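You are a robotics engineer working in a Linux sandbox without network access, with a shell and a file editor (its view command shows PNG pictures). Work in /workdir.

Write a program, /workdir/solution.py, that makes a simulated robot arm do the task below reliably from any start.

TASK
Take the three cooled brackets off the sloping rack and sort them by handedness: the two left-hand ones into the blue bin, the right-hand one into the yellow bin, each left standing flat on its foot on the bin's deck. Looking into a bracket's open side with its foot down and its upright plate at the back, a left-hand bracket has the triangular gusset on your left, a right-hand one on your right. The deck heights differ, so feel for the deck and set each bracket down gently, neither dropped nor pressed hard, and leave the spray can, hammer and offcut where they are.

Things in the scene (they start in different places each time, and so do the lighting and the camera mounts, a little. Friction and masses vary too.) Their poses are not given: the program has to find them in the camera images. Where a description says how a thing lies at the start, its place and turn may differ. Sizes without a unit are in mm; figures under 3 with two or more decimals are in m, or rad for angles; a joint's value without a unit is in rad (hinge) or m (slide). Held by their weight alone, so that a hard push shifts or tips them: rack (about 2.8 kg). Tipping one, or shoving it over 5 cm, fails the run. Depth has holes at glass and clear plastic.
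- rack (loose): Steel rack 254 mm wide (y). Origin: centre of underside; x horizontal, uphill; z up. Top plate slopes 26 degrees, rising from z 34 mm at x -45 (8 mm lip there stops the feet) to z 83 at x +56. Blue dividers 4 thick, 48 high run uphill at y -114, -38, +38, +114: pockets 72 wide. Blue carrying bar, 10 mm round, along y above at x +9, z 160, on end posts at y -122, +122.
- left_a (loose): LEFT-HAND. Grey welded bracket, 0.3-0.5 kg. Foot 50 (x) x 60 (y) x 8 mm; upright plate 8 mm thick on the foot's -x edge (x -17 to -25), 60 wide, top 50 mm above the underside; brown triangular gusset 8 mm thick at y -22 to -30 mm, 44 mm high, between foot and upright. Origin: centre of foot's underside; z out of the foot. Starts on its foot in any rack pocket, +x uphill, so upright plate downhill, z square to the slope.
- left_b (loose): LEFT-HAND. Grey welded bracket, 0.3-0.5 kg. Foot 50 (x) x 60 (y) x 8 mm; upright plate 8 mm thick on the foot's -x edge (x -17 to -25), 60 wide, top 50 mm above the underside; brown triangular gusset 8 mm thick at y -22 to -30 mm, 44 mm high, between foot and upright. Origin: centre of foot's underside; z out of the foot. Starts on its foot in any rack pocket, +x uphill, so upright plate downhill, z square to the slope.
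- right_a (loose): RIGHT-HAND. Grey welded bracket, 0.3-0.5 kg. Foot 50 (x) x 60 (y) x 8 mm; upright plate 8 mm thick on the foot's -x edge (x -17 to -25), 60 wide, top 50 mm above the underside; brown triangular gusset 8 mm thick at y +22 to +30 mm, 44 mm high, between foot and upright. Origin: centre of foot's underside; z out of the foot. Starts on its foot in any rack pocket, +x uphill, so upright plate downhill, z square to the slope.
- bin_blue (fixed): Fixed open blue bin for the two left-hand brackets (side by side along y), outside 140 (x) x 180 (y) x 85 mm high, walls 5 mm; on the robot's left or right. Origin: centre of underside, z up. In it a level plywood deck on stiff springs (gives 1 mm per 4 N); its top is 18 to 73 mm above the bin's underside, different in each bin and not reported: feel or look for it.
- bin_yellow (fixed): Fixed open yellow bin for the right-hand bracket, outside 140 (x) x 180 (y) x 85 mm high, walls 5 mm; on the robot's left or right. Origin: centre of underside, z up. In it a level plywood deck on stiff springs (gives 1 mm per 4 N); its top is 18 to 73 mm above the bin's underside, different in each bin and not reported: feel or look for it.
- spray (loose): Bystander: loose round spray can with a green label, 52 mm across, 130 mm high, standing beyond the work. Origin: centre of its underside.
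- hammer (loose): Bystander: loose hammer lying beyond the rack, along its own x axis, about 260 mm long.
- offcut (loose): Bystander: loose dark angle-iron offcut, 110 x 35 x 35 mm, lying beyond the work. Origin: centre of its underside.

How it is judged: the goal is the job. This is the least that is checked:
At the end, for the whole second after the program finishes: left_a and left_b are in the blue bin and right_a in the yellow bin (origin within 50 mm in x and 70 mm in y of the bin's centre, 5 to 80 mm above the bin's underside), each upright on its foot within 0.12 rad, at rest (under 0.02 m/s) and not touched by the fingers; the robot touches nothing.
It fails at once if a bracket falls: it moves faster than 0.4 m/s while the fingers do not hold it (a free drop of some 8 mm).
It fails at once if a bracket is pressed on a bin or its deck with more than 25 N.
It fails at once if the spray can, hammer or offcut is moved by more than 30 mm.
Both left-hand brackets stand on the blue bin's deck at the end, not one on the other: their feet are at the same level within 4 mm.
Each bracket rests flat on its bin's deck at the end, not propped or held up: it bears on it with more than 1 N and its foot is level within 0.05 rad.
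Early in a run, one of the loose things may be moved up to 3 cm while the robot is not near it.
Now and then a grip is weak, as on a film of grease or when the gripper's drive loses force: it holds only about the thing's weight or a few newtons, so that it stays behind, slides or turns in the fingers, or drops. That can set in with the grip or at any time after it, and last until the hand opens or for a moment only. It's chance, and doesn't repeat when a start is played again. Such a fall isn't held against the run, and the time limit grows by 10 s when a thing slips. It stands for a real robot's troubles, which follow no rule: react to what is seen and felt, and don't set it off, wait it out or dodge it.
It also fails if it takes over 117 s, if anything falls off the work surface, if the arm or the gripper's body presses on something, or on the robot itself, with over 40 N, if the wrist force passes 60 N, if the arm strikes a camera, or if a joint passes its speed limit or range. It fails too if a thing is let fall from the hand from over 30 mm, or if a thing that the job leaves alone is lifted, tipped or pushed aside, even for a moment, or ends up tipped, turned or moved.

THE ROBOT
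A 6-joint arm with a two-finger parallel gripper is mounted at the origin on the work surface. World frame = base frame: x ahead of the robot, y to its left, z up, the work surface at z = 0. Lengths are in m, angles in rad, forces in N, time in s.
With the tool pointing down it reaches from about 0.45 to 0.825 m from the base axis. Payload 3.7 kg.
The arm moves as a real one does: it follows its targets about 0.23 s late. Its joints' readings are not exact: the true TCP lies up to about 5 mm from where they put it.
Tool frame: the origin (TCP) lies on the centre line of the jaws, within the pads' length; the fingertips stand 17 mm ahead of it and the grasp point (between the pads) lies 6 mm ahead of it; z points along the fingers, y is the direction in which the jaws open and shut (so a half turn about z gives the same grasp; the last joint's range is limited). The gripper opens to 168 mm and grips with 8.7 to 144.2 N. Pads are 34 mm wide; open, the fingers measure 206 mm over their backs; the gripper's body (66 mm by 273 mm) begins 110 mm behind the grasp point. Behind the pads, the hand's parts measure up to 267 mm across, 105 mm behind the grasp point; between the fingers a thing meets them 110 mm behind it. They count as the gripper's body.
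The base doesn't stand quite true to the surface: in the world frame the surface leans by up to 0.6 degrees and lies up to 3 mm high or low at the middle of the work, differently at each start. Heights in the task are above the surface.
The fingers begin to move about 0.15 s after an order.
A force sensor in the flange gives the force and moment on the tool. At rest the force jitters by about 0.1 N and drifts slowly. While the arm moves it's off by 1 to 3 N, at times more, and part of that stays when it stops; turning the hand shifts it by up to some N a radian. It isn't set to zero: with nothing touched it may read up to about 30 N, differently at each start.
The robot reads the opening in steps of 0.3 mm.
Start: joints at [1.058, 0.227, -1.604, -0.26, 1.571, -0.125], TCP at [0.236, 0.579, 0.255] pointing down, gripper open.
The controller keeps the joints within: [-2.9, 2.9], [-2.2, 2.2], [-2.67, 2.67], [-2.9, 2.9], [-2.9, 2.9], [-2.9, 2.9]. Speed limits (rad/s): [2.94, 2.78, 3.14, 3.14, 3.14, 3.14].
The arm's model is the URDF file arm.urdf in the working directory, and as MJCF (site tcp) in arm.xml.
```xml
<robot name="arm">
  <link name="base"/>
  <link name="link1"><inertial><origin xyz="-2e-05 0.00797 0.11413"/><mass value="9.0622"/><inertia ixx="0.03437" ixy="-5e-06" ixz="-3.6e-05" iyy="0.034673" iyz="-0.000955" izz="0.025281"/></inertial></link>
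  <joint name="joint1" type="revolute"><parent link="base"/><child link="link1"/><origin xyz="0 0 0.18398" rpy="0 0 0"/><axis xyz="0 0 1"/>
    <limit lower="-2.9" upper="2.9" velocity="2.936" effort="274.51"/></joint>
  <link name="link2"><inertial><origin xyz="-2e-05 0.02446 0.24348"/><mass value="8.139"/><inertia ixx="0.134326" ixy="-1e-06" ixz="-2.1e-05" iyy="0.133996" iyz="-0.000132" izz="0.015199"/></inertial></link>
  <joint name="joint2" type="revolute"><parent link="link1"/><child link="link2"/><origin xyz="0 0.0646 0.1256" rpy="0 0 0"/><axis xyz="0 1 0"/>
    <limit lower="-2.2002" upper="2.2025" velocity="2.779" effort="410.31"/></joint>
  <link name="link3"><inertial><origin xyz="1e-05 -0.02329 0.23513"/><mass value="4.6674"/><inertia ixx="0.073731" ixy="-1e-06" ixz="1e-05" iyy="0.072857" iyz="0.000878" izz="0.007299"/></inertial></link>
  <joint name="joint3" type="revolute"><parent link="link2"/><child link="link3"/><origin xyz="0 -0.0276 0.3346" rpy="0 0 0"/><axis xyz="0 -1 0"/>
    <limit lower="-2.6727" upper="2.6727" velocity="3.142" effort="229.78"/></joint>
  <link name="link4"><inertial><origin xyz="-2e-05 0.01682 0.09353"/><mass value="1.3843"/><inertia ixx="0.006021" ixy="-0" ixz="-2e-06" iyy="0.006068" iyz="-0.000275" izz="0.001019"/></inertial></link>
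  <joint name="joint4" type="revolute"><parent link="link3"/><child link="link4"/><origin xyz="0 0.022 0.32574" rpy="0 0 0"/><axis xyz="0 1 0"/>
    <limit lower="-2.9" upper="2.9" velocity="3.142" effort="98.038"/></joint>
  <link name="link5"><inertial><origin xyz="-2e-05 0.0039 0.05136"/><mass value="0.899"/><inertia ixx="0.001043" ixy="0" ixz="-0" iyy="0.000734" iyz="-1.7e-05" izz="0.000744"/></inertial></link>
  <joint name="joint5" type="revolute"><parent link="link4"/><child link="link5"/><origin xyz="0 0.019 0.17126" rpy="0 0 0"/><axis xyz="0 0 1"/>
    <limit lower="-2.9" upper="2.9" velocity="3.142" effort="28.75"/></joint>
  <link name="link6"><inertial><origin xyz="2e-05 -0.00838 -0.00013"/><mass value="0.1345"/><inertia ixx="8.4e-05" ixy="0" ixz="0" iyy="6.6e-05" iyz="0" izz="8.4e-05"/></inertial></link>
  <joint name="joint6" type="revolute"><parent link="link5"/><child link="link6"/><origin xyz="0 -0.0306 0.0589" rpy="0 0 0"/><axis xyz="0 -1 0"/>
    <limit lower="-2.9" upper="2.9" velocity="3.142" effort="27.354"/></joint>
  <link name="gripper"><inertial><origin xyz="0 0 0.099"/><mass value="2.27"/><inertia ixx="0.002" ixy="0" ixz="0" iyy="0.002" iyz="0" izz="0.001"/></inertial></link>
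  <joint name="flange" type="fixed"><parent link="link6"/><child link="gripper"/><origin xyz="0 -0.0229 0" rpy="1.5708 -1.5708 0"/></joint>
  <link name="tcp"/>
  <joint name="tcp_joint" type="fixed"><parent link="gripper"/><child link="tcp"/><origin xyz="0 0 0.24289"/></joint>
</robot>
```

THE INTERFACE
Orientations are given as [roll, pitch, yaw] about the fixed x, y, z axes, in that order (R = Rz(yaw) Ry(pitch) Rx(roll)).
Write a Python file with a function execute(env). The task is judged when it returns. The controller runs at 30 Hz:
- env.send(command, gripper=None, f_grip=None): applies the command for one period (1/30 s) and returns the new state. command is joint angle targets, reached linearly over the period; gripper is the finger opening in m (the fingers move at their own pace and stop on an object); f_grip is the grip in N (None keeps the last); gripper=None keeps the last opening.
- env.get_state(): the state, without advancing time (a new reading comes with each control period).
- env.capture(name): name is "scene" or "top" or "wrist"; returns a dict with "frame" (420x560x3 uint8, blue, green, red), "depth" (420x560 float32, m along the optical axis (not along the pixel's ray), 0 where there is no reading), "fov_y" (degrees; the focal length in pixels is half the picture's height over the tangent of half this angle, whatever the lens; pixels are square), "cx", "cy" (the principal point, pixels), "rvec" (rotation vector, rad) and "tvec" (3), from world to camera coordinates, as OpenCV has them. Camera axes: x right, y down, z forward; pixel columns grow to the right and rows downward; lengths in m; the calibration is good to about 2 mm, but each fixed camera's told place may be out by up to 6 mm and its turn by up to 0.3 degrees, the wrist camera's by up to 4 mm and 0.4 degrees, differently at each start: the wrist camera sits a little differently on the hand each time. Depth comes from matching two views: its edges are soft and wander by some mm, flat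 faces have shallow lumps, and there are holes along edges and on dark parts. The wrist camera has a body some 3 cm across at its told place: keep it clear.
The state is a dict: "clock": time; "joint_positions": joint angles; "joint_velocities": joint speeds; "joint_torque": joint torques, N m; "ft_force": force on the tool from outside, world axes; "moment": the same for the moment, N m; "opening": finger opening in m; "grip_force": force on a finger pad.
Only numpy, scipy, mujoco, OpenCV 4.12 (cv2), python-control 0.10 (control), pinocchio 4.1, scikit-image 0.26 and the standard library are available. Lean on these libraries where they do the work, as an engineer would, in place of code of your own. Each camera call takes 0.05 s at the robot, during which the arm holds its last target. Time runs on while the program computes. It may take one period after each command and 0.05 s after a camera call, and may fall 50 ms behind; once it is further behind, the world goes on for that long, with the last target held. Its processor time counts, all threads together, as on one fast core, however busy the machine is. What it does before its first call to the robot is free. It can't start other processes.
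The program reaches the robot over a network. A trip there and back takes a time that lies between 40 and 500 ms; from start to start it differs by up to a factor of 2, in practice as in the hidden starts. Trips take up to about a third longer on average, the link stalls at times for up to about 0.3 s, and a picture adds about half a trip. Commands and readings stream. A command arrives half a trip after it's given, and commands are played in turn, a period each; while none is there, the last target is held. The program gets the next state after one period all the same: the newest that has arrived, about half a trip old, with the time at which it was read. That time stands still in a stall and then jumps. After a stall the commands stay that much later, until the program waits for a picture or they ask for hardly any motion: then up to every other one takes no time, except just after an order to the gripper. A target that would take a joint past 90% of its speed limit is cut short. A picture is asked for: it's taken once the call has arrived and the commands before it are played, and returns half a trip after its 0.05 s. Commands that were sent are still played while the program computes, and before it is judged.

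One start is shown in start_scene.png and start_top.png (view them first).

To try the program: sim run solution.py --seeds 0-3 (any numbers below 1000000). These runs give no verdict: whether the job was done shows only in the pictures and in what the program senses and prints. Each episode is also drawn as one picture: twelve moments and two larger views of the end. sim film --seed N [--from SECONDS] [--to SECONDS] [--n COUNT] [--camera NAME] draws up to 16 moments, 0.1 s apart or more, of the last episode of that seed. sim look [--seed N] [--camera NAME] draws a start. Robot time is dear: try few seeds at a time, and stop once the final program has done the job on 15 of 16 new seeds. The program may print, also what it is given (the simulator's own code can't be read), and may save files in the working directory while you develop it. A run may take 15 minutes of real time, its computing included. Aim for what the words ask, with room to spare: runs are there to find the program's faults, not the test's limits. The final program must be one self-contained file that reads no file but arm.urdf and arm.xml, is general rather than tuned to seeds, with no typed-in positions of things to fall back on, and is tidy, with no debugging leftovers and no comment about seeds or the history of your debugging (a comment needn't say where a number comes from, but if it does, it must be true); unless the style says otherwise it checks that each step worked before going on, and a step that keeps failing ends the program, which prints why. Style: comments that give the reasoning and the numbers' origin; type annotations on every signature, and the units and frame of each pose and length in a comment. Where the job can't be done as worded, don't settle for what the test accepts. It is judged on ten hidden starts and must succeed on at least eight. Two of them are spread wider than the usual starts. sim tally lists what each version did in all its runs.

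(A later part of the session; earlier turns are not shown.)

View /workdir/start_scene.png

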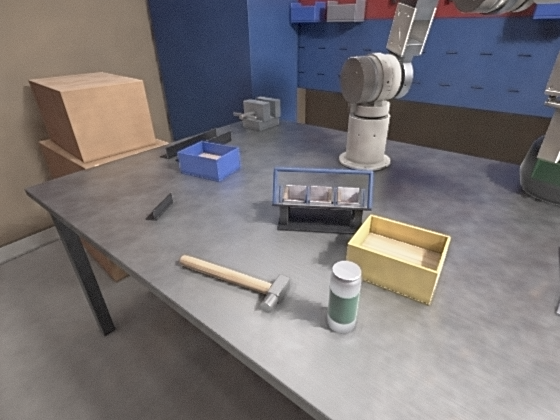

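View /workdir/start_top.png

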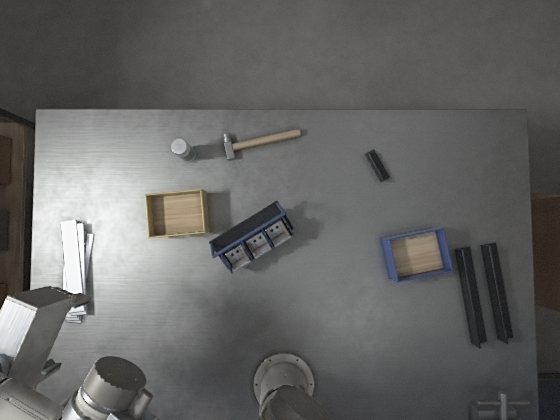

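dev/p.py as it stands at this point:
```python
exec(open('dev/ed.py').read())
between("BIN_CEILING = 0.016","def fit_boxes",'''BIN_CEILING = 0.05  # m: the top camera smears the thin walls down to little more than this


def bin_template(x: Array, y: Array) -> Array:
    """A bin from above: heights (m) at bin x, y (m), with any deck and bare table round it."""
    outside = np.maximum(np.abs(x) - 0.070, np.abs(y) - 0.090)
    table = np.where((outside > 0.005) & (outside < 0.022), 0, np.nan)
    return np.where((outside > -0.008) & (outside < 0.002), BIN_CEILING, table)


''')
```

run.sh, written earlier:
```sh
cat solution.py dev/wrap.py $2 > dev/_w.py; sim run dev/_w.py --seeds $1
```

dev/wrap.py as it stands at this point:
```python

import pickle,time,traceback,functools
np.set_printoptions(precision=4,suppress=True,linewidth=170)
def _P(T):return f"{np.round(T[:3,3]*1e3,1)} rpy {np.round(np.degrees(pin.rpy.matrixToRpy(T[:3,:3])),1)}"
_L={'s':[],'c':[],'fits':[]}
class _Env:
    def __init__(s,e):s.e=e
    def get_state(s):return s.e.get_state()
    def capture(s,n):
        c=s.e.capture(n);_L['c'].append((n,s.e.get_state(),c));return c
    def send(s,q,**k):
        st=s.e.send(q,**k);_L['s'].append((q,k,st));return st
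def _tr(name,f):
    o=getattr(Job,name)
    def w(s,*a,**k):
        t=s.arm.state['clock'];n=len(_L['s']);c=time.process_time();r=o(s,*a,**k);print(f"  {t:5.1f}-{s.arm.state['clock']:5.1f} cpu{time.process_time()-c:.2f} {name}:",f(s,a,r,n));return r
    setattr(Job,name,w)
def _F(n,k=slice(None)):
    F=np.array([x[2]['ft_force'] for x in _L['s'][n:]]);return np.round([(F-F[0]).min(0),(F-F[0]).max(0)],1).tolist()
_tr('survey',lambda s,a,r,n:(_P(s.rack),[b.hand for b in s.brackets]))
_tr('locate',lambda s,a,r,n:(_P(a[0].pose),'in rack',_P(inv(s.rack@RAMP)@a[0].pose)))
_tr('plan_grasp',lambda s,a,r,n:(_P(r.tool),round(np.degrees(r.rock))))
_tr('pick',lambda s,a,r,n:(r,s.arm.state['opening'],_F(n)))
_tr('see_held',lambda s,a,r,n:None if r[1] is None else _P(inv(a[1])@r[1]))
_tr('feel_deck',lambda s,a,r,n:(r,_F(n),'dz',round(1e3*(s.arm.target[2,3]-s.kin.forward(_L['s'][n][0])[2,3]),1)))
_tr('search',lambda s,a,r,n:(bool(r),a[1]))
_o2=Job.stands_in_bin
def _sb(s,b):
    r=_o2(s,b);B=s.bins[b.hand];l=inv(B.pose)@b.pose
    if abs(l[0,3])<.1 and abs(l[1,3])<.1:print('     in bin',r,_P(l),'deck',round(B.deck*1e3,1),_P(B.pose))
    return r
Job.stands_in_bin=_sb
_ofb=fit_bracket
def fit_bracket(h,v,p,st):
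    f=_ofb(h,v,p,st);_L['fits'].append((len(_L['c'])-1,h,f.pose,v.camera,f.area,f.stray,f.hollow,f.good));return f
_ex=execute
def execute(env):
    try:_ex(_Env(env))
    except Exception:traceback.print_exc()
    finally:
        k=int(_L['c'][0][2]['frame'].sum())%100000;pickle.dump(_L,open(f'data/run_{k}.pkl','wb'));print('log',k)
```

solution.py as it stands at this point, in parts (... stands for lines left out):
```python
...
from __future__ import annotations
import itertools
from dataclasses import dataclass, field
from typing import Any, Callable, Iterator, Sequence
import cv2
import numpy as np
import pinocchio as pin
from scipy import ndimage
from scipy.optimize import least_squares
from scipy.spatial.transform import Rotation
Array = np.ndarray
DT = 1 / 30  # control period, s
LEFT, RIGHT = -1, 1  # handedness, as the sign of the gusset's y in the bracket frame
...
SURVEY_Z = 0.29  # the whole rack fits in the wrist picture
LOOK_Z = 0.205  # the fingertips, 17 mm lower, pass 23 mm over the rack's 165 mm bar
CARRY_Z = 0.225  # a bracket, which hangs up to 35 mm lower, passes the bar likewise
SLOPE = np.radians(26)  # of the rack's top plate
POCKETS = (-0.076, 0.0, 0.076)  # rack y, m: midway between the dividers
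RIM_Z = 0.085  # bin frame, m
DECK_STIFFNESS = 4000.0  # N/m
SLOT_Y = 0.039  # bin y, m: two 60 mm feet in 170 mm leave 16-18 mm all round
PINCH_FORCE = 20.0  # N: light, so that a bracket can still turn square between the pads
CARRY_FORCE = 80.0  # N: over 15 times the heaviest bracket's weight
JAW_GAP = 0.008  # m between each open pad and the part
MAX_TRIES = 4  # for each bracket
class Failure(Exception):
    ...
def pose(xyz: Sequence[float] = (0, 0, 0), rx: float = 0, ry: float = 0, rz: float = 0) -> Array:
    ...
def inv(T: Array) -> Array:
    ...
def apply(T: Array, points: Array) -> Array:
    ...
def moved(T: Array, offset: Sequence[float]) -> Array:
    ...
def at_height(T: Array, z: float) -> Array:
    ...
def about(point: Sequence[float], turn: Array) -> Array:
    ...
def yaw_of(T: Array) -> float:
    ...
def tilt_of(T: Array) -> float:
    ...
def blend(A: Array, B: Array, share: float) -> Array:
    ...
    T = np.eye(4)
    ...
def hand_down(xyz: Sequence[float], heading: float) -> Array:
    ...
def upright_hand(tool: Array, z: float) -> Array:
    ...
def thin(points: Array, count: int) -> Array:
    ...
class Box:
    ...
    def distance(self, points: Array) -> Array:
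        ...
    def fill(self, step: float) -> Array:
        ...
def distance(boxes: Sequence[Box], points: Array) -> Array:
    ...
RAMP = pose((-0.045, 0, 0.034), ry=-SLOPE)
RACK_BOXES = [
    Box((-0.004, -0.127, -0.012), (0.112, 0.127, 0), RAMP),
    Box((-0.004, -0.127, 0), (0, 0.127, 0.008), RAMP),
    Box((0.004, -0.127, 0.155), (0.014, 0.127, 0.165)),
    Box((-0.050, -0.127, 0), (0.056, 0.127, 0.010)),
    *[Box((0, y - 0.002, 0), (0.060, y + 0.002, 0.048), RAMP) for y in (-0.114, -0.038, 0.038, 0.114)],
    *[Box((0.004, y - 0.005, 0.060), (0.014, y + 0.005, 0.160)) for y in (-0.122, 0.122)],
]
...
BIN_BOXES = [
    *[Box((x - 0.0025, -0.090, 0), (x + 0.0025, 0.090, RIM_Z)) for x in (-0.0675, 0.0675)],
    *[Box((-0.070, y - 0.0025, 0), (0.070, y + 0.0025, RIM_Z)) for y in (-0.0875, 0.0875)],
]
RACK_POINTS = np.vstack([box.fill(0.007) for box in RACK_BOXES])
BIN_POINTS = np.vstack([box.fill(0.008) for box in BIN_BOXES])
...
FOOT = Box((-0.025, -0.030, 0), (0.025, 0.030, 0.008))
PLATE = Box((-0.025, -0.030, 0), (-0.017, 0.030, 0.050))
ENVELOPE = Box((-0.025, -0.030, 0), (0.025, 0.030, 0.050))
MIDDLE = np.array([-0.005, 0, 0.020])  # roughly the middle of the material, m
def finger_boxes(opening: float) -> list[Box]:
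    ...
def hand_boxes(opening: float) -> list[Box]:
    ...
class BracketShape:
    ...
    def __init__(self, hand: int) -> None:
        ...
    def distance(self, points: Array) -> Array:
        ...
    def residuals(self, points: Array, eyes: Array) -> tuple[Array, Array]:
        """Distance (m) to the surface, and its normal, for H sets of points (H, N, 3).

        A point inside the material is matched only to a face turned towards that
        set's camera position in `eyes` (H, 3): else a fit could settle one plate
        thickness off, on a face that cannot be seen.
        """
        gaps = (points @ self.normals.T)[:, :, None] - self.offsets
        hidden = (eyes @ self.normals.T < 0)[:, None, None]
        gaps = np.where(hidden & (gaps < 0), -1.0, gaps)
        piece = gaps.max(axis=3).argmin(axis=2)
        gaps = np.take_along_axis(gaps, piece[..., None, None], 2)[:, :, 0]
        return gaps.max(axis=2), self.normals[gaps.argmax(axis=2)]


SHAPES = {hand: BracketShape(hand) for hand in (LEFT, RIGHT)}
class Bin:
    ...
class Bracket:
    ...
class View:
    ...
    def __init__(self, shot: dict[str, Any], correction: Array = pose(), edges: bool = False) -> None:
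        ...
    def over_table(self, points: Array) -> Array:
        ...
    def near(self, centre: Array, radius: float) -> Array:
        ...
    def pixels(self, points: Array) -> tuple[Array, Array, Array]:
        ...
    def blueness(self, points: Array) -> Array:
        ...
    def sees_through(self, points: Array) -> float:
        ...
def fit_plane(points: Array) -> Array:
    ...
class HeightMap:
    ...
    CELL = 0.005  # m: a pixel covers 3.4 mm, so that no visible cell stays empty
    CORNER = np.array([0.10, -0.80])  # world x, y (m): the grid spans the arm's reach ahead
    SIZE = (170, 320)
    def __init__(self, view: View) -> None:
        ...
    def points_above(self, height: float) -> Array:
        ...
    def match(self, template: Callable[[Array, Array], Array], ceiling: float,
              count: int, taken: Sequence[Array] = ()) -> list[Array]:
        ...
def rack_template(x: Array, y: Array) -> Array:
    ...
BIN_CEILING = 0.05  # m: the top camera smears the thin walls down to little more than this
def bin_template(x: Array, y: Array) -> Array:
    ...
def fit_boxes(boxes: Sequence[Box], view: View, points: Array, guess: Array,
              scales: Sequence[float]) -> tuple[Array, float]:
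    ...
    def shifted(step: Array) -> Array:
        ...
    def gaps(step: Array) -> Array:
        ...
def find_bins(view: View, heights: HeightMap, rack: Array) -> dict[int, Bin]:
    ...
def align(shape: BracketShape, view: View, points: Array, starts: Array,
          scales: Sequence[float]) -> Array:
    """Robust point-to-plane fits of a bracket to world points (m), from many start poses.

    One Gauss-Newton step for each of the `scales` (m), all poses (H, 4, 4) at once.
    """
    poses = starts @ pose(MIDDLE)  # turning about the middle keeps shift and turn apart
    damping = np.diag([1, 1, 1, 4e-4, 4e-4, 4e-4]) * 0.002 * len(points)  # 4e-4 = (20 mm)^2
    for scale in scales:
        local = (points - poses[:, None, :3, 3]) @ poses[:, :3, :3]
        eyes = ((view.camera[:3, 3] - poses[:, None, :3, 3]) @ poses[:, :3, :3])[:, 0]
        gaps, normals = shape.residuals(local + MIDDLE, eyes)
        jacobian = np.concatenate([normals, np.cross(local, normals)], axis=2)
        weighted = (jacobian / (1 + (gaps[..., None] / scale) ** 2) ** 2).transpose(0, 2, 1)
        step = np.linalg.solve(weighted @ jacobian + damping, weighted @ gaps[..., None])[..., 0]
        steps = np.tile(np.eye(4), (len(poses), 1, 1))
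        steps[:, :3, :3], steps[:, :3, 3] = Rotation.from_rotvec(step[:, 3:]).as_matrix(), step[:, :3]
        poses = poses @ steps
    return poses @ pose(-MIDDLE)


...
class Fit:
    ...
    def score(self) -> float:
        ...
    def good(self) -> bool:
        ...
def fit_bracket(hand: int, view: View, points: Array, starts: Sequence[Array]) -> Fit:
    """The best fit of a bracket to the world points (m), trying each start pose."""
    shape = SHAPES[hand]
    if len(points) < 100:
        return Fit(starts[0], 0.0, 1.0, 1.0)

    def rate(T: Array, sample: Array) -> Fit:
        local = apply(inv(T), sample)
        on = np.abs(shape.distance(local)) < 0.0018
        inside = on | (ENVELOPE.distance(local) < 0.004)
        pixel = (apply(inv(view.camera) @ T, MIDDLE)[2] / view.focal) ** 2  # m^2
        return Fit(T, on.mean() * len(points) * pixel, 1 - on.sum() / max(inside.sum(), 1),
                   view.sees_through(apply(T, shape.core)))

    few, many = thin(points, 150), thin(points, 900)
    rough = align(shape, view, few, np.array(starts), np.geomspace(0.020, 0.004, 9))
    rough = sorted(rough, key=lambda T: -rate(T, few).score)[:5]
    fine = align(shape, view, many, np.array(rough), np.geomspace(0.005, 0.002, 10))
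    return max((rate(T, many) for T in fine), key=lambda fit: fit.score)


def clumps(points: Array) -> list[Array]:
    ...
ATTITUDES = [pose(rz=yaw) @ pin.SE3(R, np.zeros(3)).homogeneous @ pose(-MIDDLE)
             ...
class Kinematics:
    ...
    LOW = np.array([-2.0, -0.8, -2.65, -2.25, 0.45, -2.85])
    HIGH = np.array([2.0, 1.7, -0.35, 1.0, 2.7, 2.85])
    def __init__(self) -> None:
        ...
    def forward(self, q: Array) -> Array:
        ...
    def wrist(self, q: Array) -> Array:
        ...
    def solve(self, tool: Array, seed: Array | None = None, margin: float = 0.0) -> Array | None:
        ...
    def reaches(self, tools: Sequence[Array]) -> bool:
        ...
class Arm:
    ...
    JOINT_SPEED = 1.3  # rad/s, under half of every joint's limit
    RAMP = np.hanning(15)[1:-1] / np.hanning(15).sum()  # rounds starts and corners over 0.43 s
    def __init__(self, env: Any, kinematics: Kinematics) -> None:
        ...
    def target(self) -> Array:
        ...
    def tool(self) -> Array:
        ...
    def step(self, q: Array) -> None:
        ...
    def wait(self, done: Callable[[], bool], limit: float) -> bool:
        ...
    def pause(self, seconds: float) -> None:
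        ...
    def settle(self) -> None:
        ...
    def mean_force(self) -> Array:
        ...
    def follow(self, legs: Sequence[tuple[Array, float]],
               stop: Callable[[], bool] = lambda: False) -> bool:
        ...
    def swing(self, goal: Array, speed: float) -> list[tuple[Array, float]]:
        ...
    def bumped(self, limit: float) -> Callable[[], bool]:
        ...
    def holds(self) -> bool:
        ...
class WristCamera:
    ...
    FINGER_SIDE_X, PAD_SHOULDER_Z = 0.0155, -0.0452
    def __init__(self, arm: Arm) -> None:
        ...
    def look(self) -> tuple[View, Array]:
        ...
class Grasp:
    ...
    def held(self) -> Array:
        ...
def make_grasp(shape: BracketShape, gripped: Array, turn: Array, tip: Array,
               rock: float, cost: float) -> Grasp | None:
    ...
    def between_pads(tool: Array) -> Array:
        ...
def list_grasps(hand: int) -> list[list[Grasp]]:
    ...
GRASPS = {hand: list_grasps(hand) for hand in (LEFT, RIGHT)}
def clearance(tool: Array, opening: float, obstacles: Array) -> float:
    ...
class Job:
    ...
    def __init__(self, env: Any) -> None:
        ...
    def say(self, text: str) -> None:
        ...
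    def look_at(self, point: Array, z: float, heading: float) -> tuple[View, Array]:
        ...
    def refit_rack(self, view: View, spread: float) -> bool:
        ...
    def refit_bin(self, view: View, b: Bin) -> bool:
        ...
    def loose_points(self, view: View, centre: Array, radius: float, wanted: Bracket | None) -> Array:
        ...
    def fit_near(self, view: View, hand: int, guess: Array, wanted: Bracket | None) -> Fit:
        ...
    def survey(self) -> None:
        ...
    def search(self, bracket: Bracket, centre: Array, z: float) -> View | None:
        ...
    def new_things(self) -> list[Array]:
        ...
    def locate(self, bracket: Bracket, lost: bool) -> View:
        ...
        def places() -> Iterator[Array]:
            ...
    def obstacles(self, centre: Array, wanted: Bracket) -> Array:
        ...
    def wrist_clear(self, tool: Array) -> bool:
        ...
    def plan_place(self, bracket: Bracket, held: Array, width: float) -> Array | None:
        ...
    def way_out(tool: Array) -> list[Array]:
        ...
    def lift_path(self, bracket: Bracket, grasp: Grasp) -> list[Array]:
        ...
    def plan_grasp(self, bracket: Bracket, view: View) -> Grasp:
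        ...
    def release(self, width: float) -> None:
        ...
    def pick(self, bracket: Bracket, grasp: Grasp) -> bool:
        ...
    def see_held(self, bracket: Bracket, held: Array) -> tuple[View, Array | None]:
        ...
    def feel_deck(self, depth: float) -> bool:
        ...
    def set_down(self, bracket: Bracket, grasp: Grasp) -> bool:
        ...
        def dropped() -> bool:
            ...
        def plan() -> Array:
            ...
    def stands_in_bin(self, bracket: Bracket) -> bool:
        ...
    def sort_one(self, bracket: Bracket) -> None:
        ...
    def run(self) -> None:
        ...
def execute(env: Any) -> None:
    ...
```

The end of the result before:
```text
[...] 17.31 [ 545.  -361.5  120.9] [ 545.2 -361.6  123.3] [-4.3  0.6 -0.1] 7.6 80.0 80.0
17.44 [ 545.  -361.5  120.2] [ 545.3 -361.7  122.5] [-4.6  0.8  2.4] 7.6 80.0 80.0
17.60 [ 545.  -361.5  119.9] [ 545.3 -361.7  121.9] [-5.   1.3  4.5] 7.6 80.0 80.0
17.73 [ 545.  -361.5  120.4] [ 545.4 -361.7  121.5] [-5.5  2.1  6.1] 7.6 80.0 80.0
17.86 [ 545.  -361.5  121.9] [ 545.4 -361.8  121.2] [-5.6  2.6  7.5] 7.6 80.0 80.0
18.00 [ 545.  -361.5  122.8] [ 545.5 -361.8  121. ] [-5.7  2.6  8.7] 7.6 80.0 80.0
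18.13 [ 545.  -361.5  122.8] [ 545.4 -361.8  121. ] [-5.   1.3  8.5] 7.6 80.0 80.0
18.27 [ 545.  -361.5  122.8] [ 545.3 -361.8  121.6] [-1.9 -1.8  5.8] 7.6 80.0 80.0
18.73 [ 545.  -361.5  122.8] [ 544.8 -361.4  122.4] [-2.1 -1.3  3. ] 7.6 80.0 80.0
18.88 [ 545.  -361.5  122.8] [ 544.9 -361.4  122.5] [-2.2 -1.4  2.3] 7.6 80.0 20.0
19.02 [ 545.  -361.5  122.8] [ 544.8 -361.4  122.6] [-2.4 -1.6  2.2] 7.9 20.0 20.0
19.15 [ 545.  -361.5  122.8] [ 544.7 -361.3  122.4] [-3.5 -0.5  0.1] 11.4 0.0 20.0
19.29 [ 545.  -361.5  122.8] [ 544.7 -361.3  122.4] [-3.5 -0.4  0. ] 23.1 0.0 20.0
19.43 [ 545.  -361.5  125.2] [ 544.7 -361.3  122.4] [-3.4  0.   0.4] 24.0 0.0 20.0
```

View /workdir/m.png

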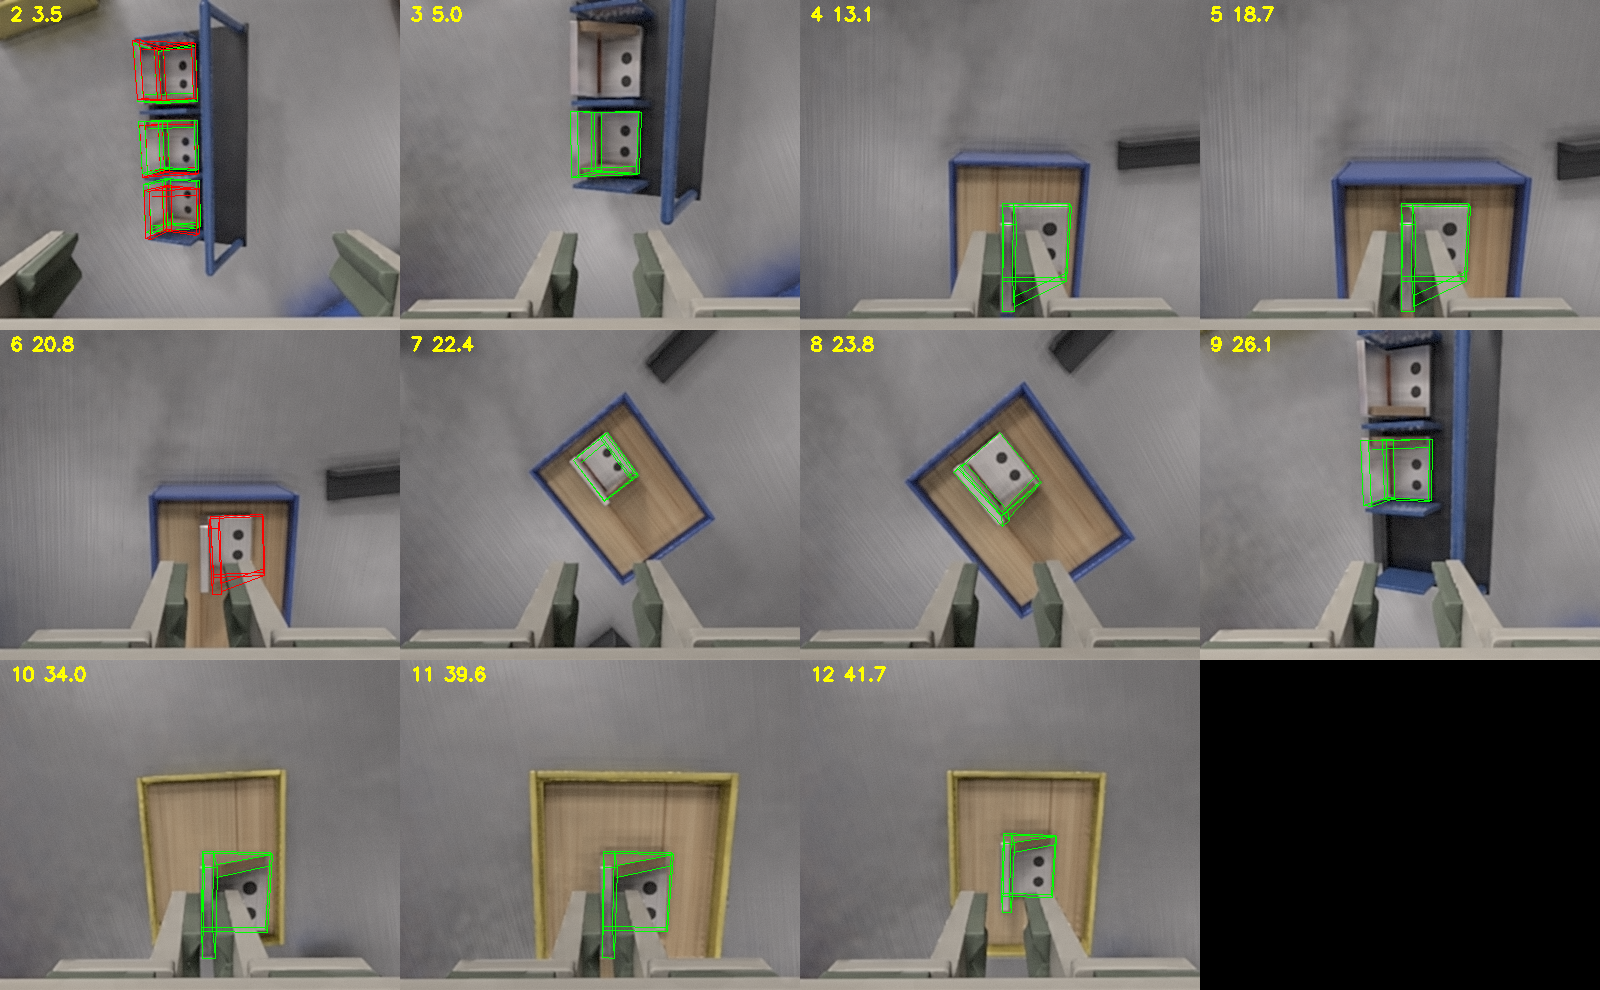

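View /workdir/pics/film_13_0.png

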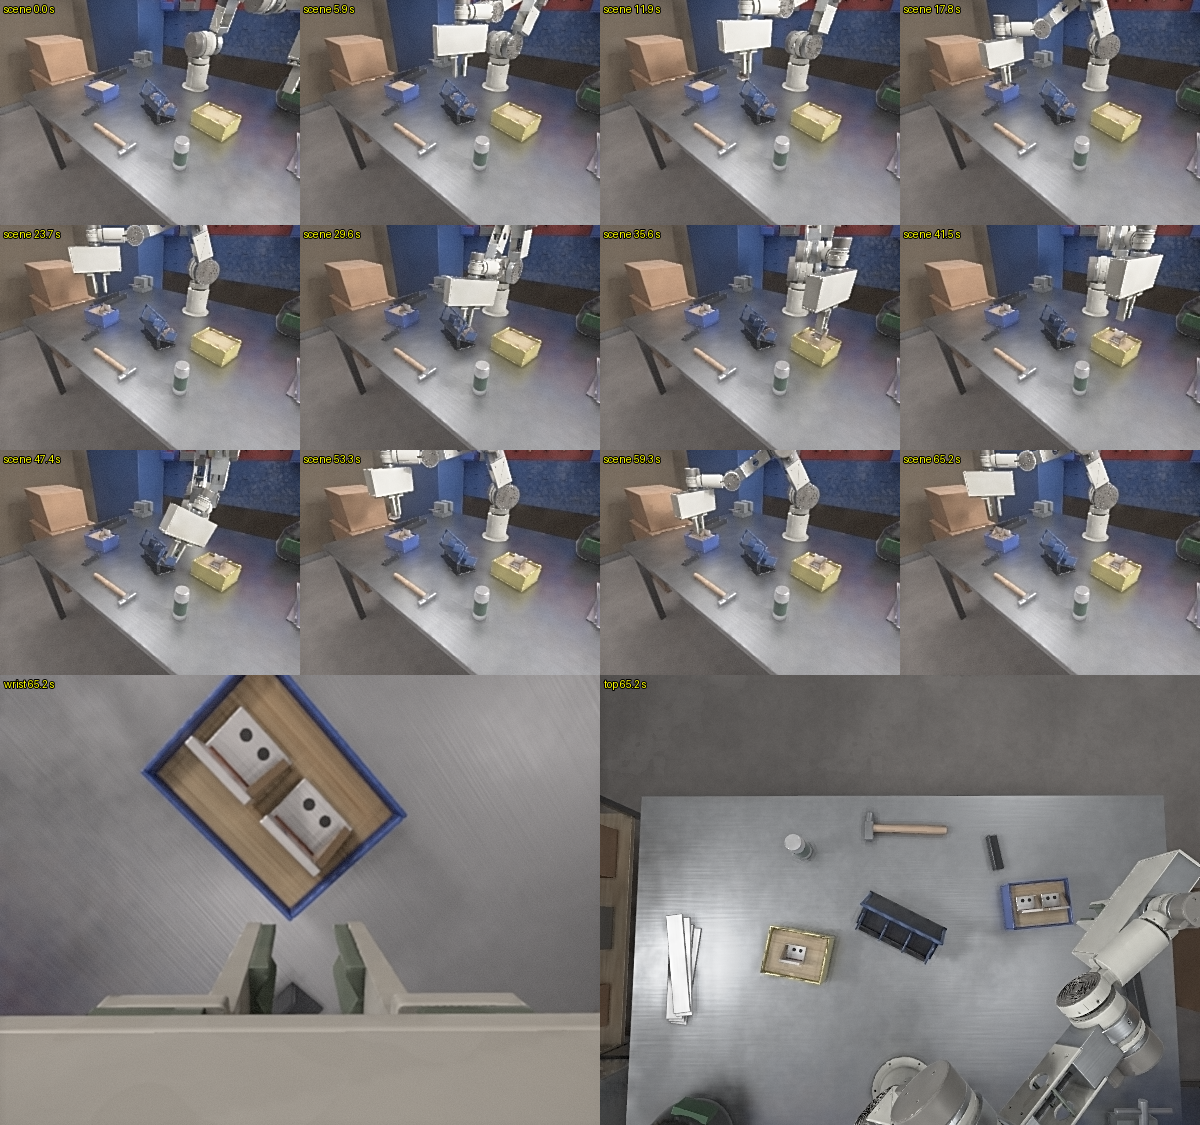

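```bash
cd /workdir; cat > dev/p.py <<'E'
exec(open('dev/ed.py').read())
sub("hidden = (eyes @ self.normals.T < 0)[:, None, None]","hidden = ((eyes @ self.normals.T)[:, None] < self.offsets)[:, None]")
sub("shape.residuals(local + MIDDLE, eyes)","shape.residuals(local + MIDDLE, eyes + MIDDLE)")
sub("rough = sorted(rough, key=lambda T: -rate(T, few).score)[:5]","rough = sorted(rough, key=lambda T: -rate(T, few).score)[:5] + [starts[0]]  # it may be right already")
E
python3 dev/p.py
sed -i "s/_L\['fits'\].append((len/_L.setdefault('in',[]).append((len(_L['c'])-1,h,v.camera,p.astype('f4'),st));_L['fits'].append((len/" dev/wrap.py
sh dev/run.sh 4-7
```

```text
seed 4: ran (27.99 s, 0.41 s of it while the program computed)
  peaks (forces smoothed over 0.04 s; joint_speed as a share of its limit): {'wrist_N': 8.78, 'joint_speed': 0.41}
  printed:
        0.0-  3.9 cpu0.57 survey: ('[527.6 115.8   4.1] rpy [ 0.  -0.  20.1]', [-1, 1, -1])
        3.9-  5.6 cpu0.31 locate: ('[531.9  36.7  48.8] rpy [ -1.3 -25.9  21.1]', 'in rack', '[ 25.  -75.    0.3] rpy [-0.7  0.   1.2]')
        5.6-  5.6 cpu0.08 plan_grasp: ('[-20.7  10.   38. ] rpy [-170.    0.   90.]', 10)
        5.6- 11.9 cpu0.18 pick: (True, 0.007584, [[-4.7, -2.5, -7.0], [5.3, 1.2, 6.5]])
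       13.3- 14.1 cpu0.15 see_held: [ 1.3  0.5 -0.2] rpy [ 1.2 -0.3 -2.1]
       16.0- 20.1 cpu0.17 feel_deck: (True, [[-2.1, -0.1, -0.6], [1.2, 2.8, 13.3]], 'dz', np.float64(-9.0))
       20.1- 21.0 cpu0.12 see_held: [-0.5  0.   0.1] rpy [-0.1  0.1 -0.2]
    [ 23.4 s] the left-hand bracket is not seen standing as it should
       23.4- 24.9 cpu0.45 search: (True, array([ 0.6099, -0.2594,  0.0675]))
       24.9- 26.4 cpu0.47 search: (True, array([ 0.6196, -0.26  ,  0.0364]))
       23.4- 26.4 cpu0.92 locate: ('[ 606.4 -279.8   31.8] rpy [ 140.8   88.5 -138.2]', 'in rack', '[ -15.6 -398.     1.2] rpy [ 119.9   62.6 -178.8]')
         in bin False [-5.1 21.1 27.5] rpy [ 140.8   88.5 -131.4] deck 44.1 [ 609.  -301.4    4.2] rpy [ 0.   0.  -6.8]
    stopped: no grasp of the bracket is within reach and clear of other things
    log 11411
seed 5: ran (28.87 s, 0.46 s of it while the program computed)
  peaks (forces smoothed over 0.04 s; joint_speed as a share of its limit): {'wrist_N': 8.86, 'joint_speed': 0.41}
  printed:
        0.0-  4.1 cpu0.62 survey: ('[583.1 -41.7  -1.9] rpy [  0.    0.  -32.4]', [-1, -1, 1])
        4.1-  5.7 cpu0.24 locate: ('[523.5 -90.5  42.8] rpy [ -0.2 -25.6 -32.1]', 'in rack', '[ 23.2 -73.9   0.4] rpy [-0.1  0.4  0.2]')
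        5.7-  5.7 cpu0.04 plan_grasp: ('[-20.8   4.   38. ] rpy [-175.    0.   90.]', 5)
        5.7- 12.2 cpu0.15 pick: (True, 0.007584, [[-7.5, -1.6, -7.3], [1.8, 4.1, 7.1]])
       14.3- 15.0 cpu0.16 see_held: [ 1.6 -0.7  0.3] rpy [ 0.1  0.  -1.3]
       17.1- 20.7 cpu0.14 feel_deck: (True, [[-1.8, -1.9, -1.5], [1.3, 0.9, 11.0]], 'dz', np.float64(-7.8))
       20.7- 21.5 cpu0.18 see_held: [-0.2  0.4 -0.1] rpy [0.2 0.2 0. ]
    [ 23.8 s] the left-hand bracket is not seen standing as it should
       23.8- 25.9 cpu0.35 search: (True, array([0.3952, 0.4587, 0.052 ]))
       25.9- 27.3 cpu0.41 search: (True, array([0.3985, 0.4605, 0.0198]))
       23.8- 27.3 cpu0.76 locate: ('[425.6 457.4  14.5] rpy [ -8.7  89.1 161.6]', 'in rack', '[-326.9  336.7  139.8] rpy [ -22.2   63.1 -179.5]')
         in bin False [26.4 42.5 12.4] rpy [ -8.7  89.1 172.1] deck 29.3 [392.  420.5   2.1] rpy [  0.    0.  -10.5]
    stopped: no grasp of the bracket is within reach and clear of other things
    log 19247
seed 6: ran (28.35 s, 0.47 s of it while the program computed)
  peaks (forces smoothed over 0.04 s; joint_speed as a share of its limit): {'wrist_N': 9.73, 'joint_speed': 0.41}
  printed:
        0.0-  4.1 cpu0.51 survey: ('[ 651.1 -112.3    3. ] rpy [  0.    0.  -23.9]', [-1, 1, -1])
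        4.1-  5.7 cpu0.27 locate: ('[ 597.4 -177.3   48.9] rpy [ -1.7 -25.6 -21.3]', 'in rack', '[ 25.3 -77.8   0.9] rpy [-0.5  0.4  2.5]')
        5.7-  5.7 cpu0.03 plan_grasp: ('[-21.   4.  34.] rpy [180.  -0.  90.]', 0)
        5.7- 12.2 cpu0.16 pick: (True, 0.007584, [[-5.4, -3.3, -6.1], [6.7, 2.6, 6.0]])
       14.1- 14.9 cpu0.14 see_held: [1.3 0.2 0.1] rpy [ 0.6  0.2 -1.4]
       17.1- 20.5 cpu0.13 feel_deck: (True, [[-2.3, -0.1, -0.9], [1.3, 1.9, 13.3]], 'dz', np.float64(-7.7))
       20.5- 21.2 cpu0.16 see_held: [ 0.5  0.7 -0. ] rpy [0.1 0.1 0.9]
    [ 23.6 s] the left-hand bracket is not seen standing as it should
       23.6- 25.4 cpu0.53 search: (True, array([0.422 , 0.3079, 0.0486]))
       25.4- 26.8 cpu0.47 search: (True, array([0.4322, 0.3066, 0.0162]))
       23.6- 26.8 cpu1.01 locate: ('[419.2 287.3  11.7] rpy [ 134.1   88.8 -145.6]', 'in rack', '[-307.2  274.1  121.7] rpy [  77.6   63.4 -177.8]')
         in bin False [-2.6 19.5  6.2] rpy [ 134.1   88.8 -142.1] deck 22.9 [420.6 267.7   5.4] rpy [ 0.   0.  -3.4]
    stopped: no grasp of the bracket is within reach and clear of other things
    log 76286
seed 7: ran (27.27 s, 0.48 s of it while the program computed)
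  peaks (forces smoothed over 0.04 s; joint_speed as a share of its limit): {'wrist_N': 8.64, 'joint_speed': 0.35}
  printed:
        0.0-  3.8 cpu0.60 survey: ('[463.7  38.3  -0.2] rpy [ 0.   0.  -3.3]', [-1, 1, -1])
        3.8-  5.4 cpu0.27 locate: ('[437.  -34.7  44.7] rpy [ -1.4 -26.5  -1.5]', 'in rack', '[ 25.  -76.1  -0.1] rpy [-0.6 -0.5  1.6]')
        5.4-  5.4 cpu0.37 plan_grasp: ('[-17.5  10.   46.1] rpy [-154.    0.   90.]', 26)
        5.4- 11.6 cpu0.17 pick: (True, 0.007584, [[-5.5, -2.7, -6.2], [7.5, 2.0, 6.7]])
       13.0- 13.8 cpu0.16 see_held: [ 1.9  1.4 -2.3] rpy [ 1.3  0.1 -0.9]
       15.8- 19.4 cpu0.14 feel_deck: (True, [[-3.3, -0.3, -0.8], [0.0, 2.5, 10.9]], 'dz', np.float64(-7.4))
       19.4- 20.2 cpu0.16 see_held: [-0.3  0.3  0. ] rpy [ 0.1 -0.2 -0.1]
    [ 22.6 s] the left-hand bracket is not seen standing as it should
       22.6- 24.3 cpu0.38 search: (True, array([ 0.5855, -0.3102,  0.0616]))
       24.3- 25.7 cpu0.40 search: (True, array([ 0.5855, -0.3003,  0.0287]))
       22.6- 25.7 cpu0.78 locate: ('[ 613.3 -305.5   23.6] rpy [  18.    88.8 -153.8]', 'in rack', '[ 188.1 -336.1 -103.1] rpy [ -10.3   63.  -178.7]')
         in bin False [28.6 39.4 25.6] rpy [  18.    88.8 -161.9] deck 42.9 [ 590.5 -348.6   -2. ] rpy [ 0.  -0.   8.1]
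    stopped: no grasp of the bracket is within reach and clear of other things
    log 53732
seed 4 drawn, picture: /workdir/pics/film_17_4.png
seed 5 drawn, picture: /workdir/pics/film_17_5.png
seed 6 drawn, picture: /workdir/pics/film_17_6.png
seed 7 drawn, picture: /workdir/pics/film_17_7.png
4 run
```

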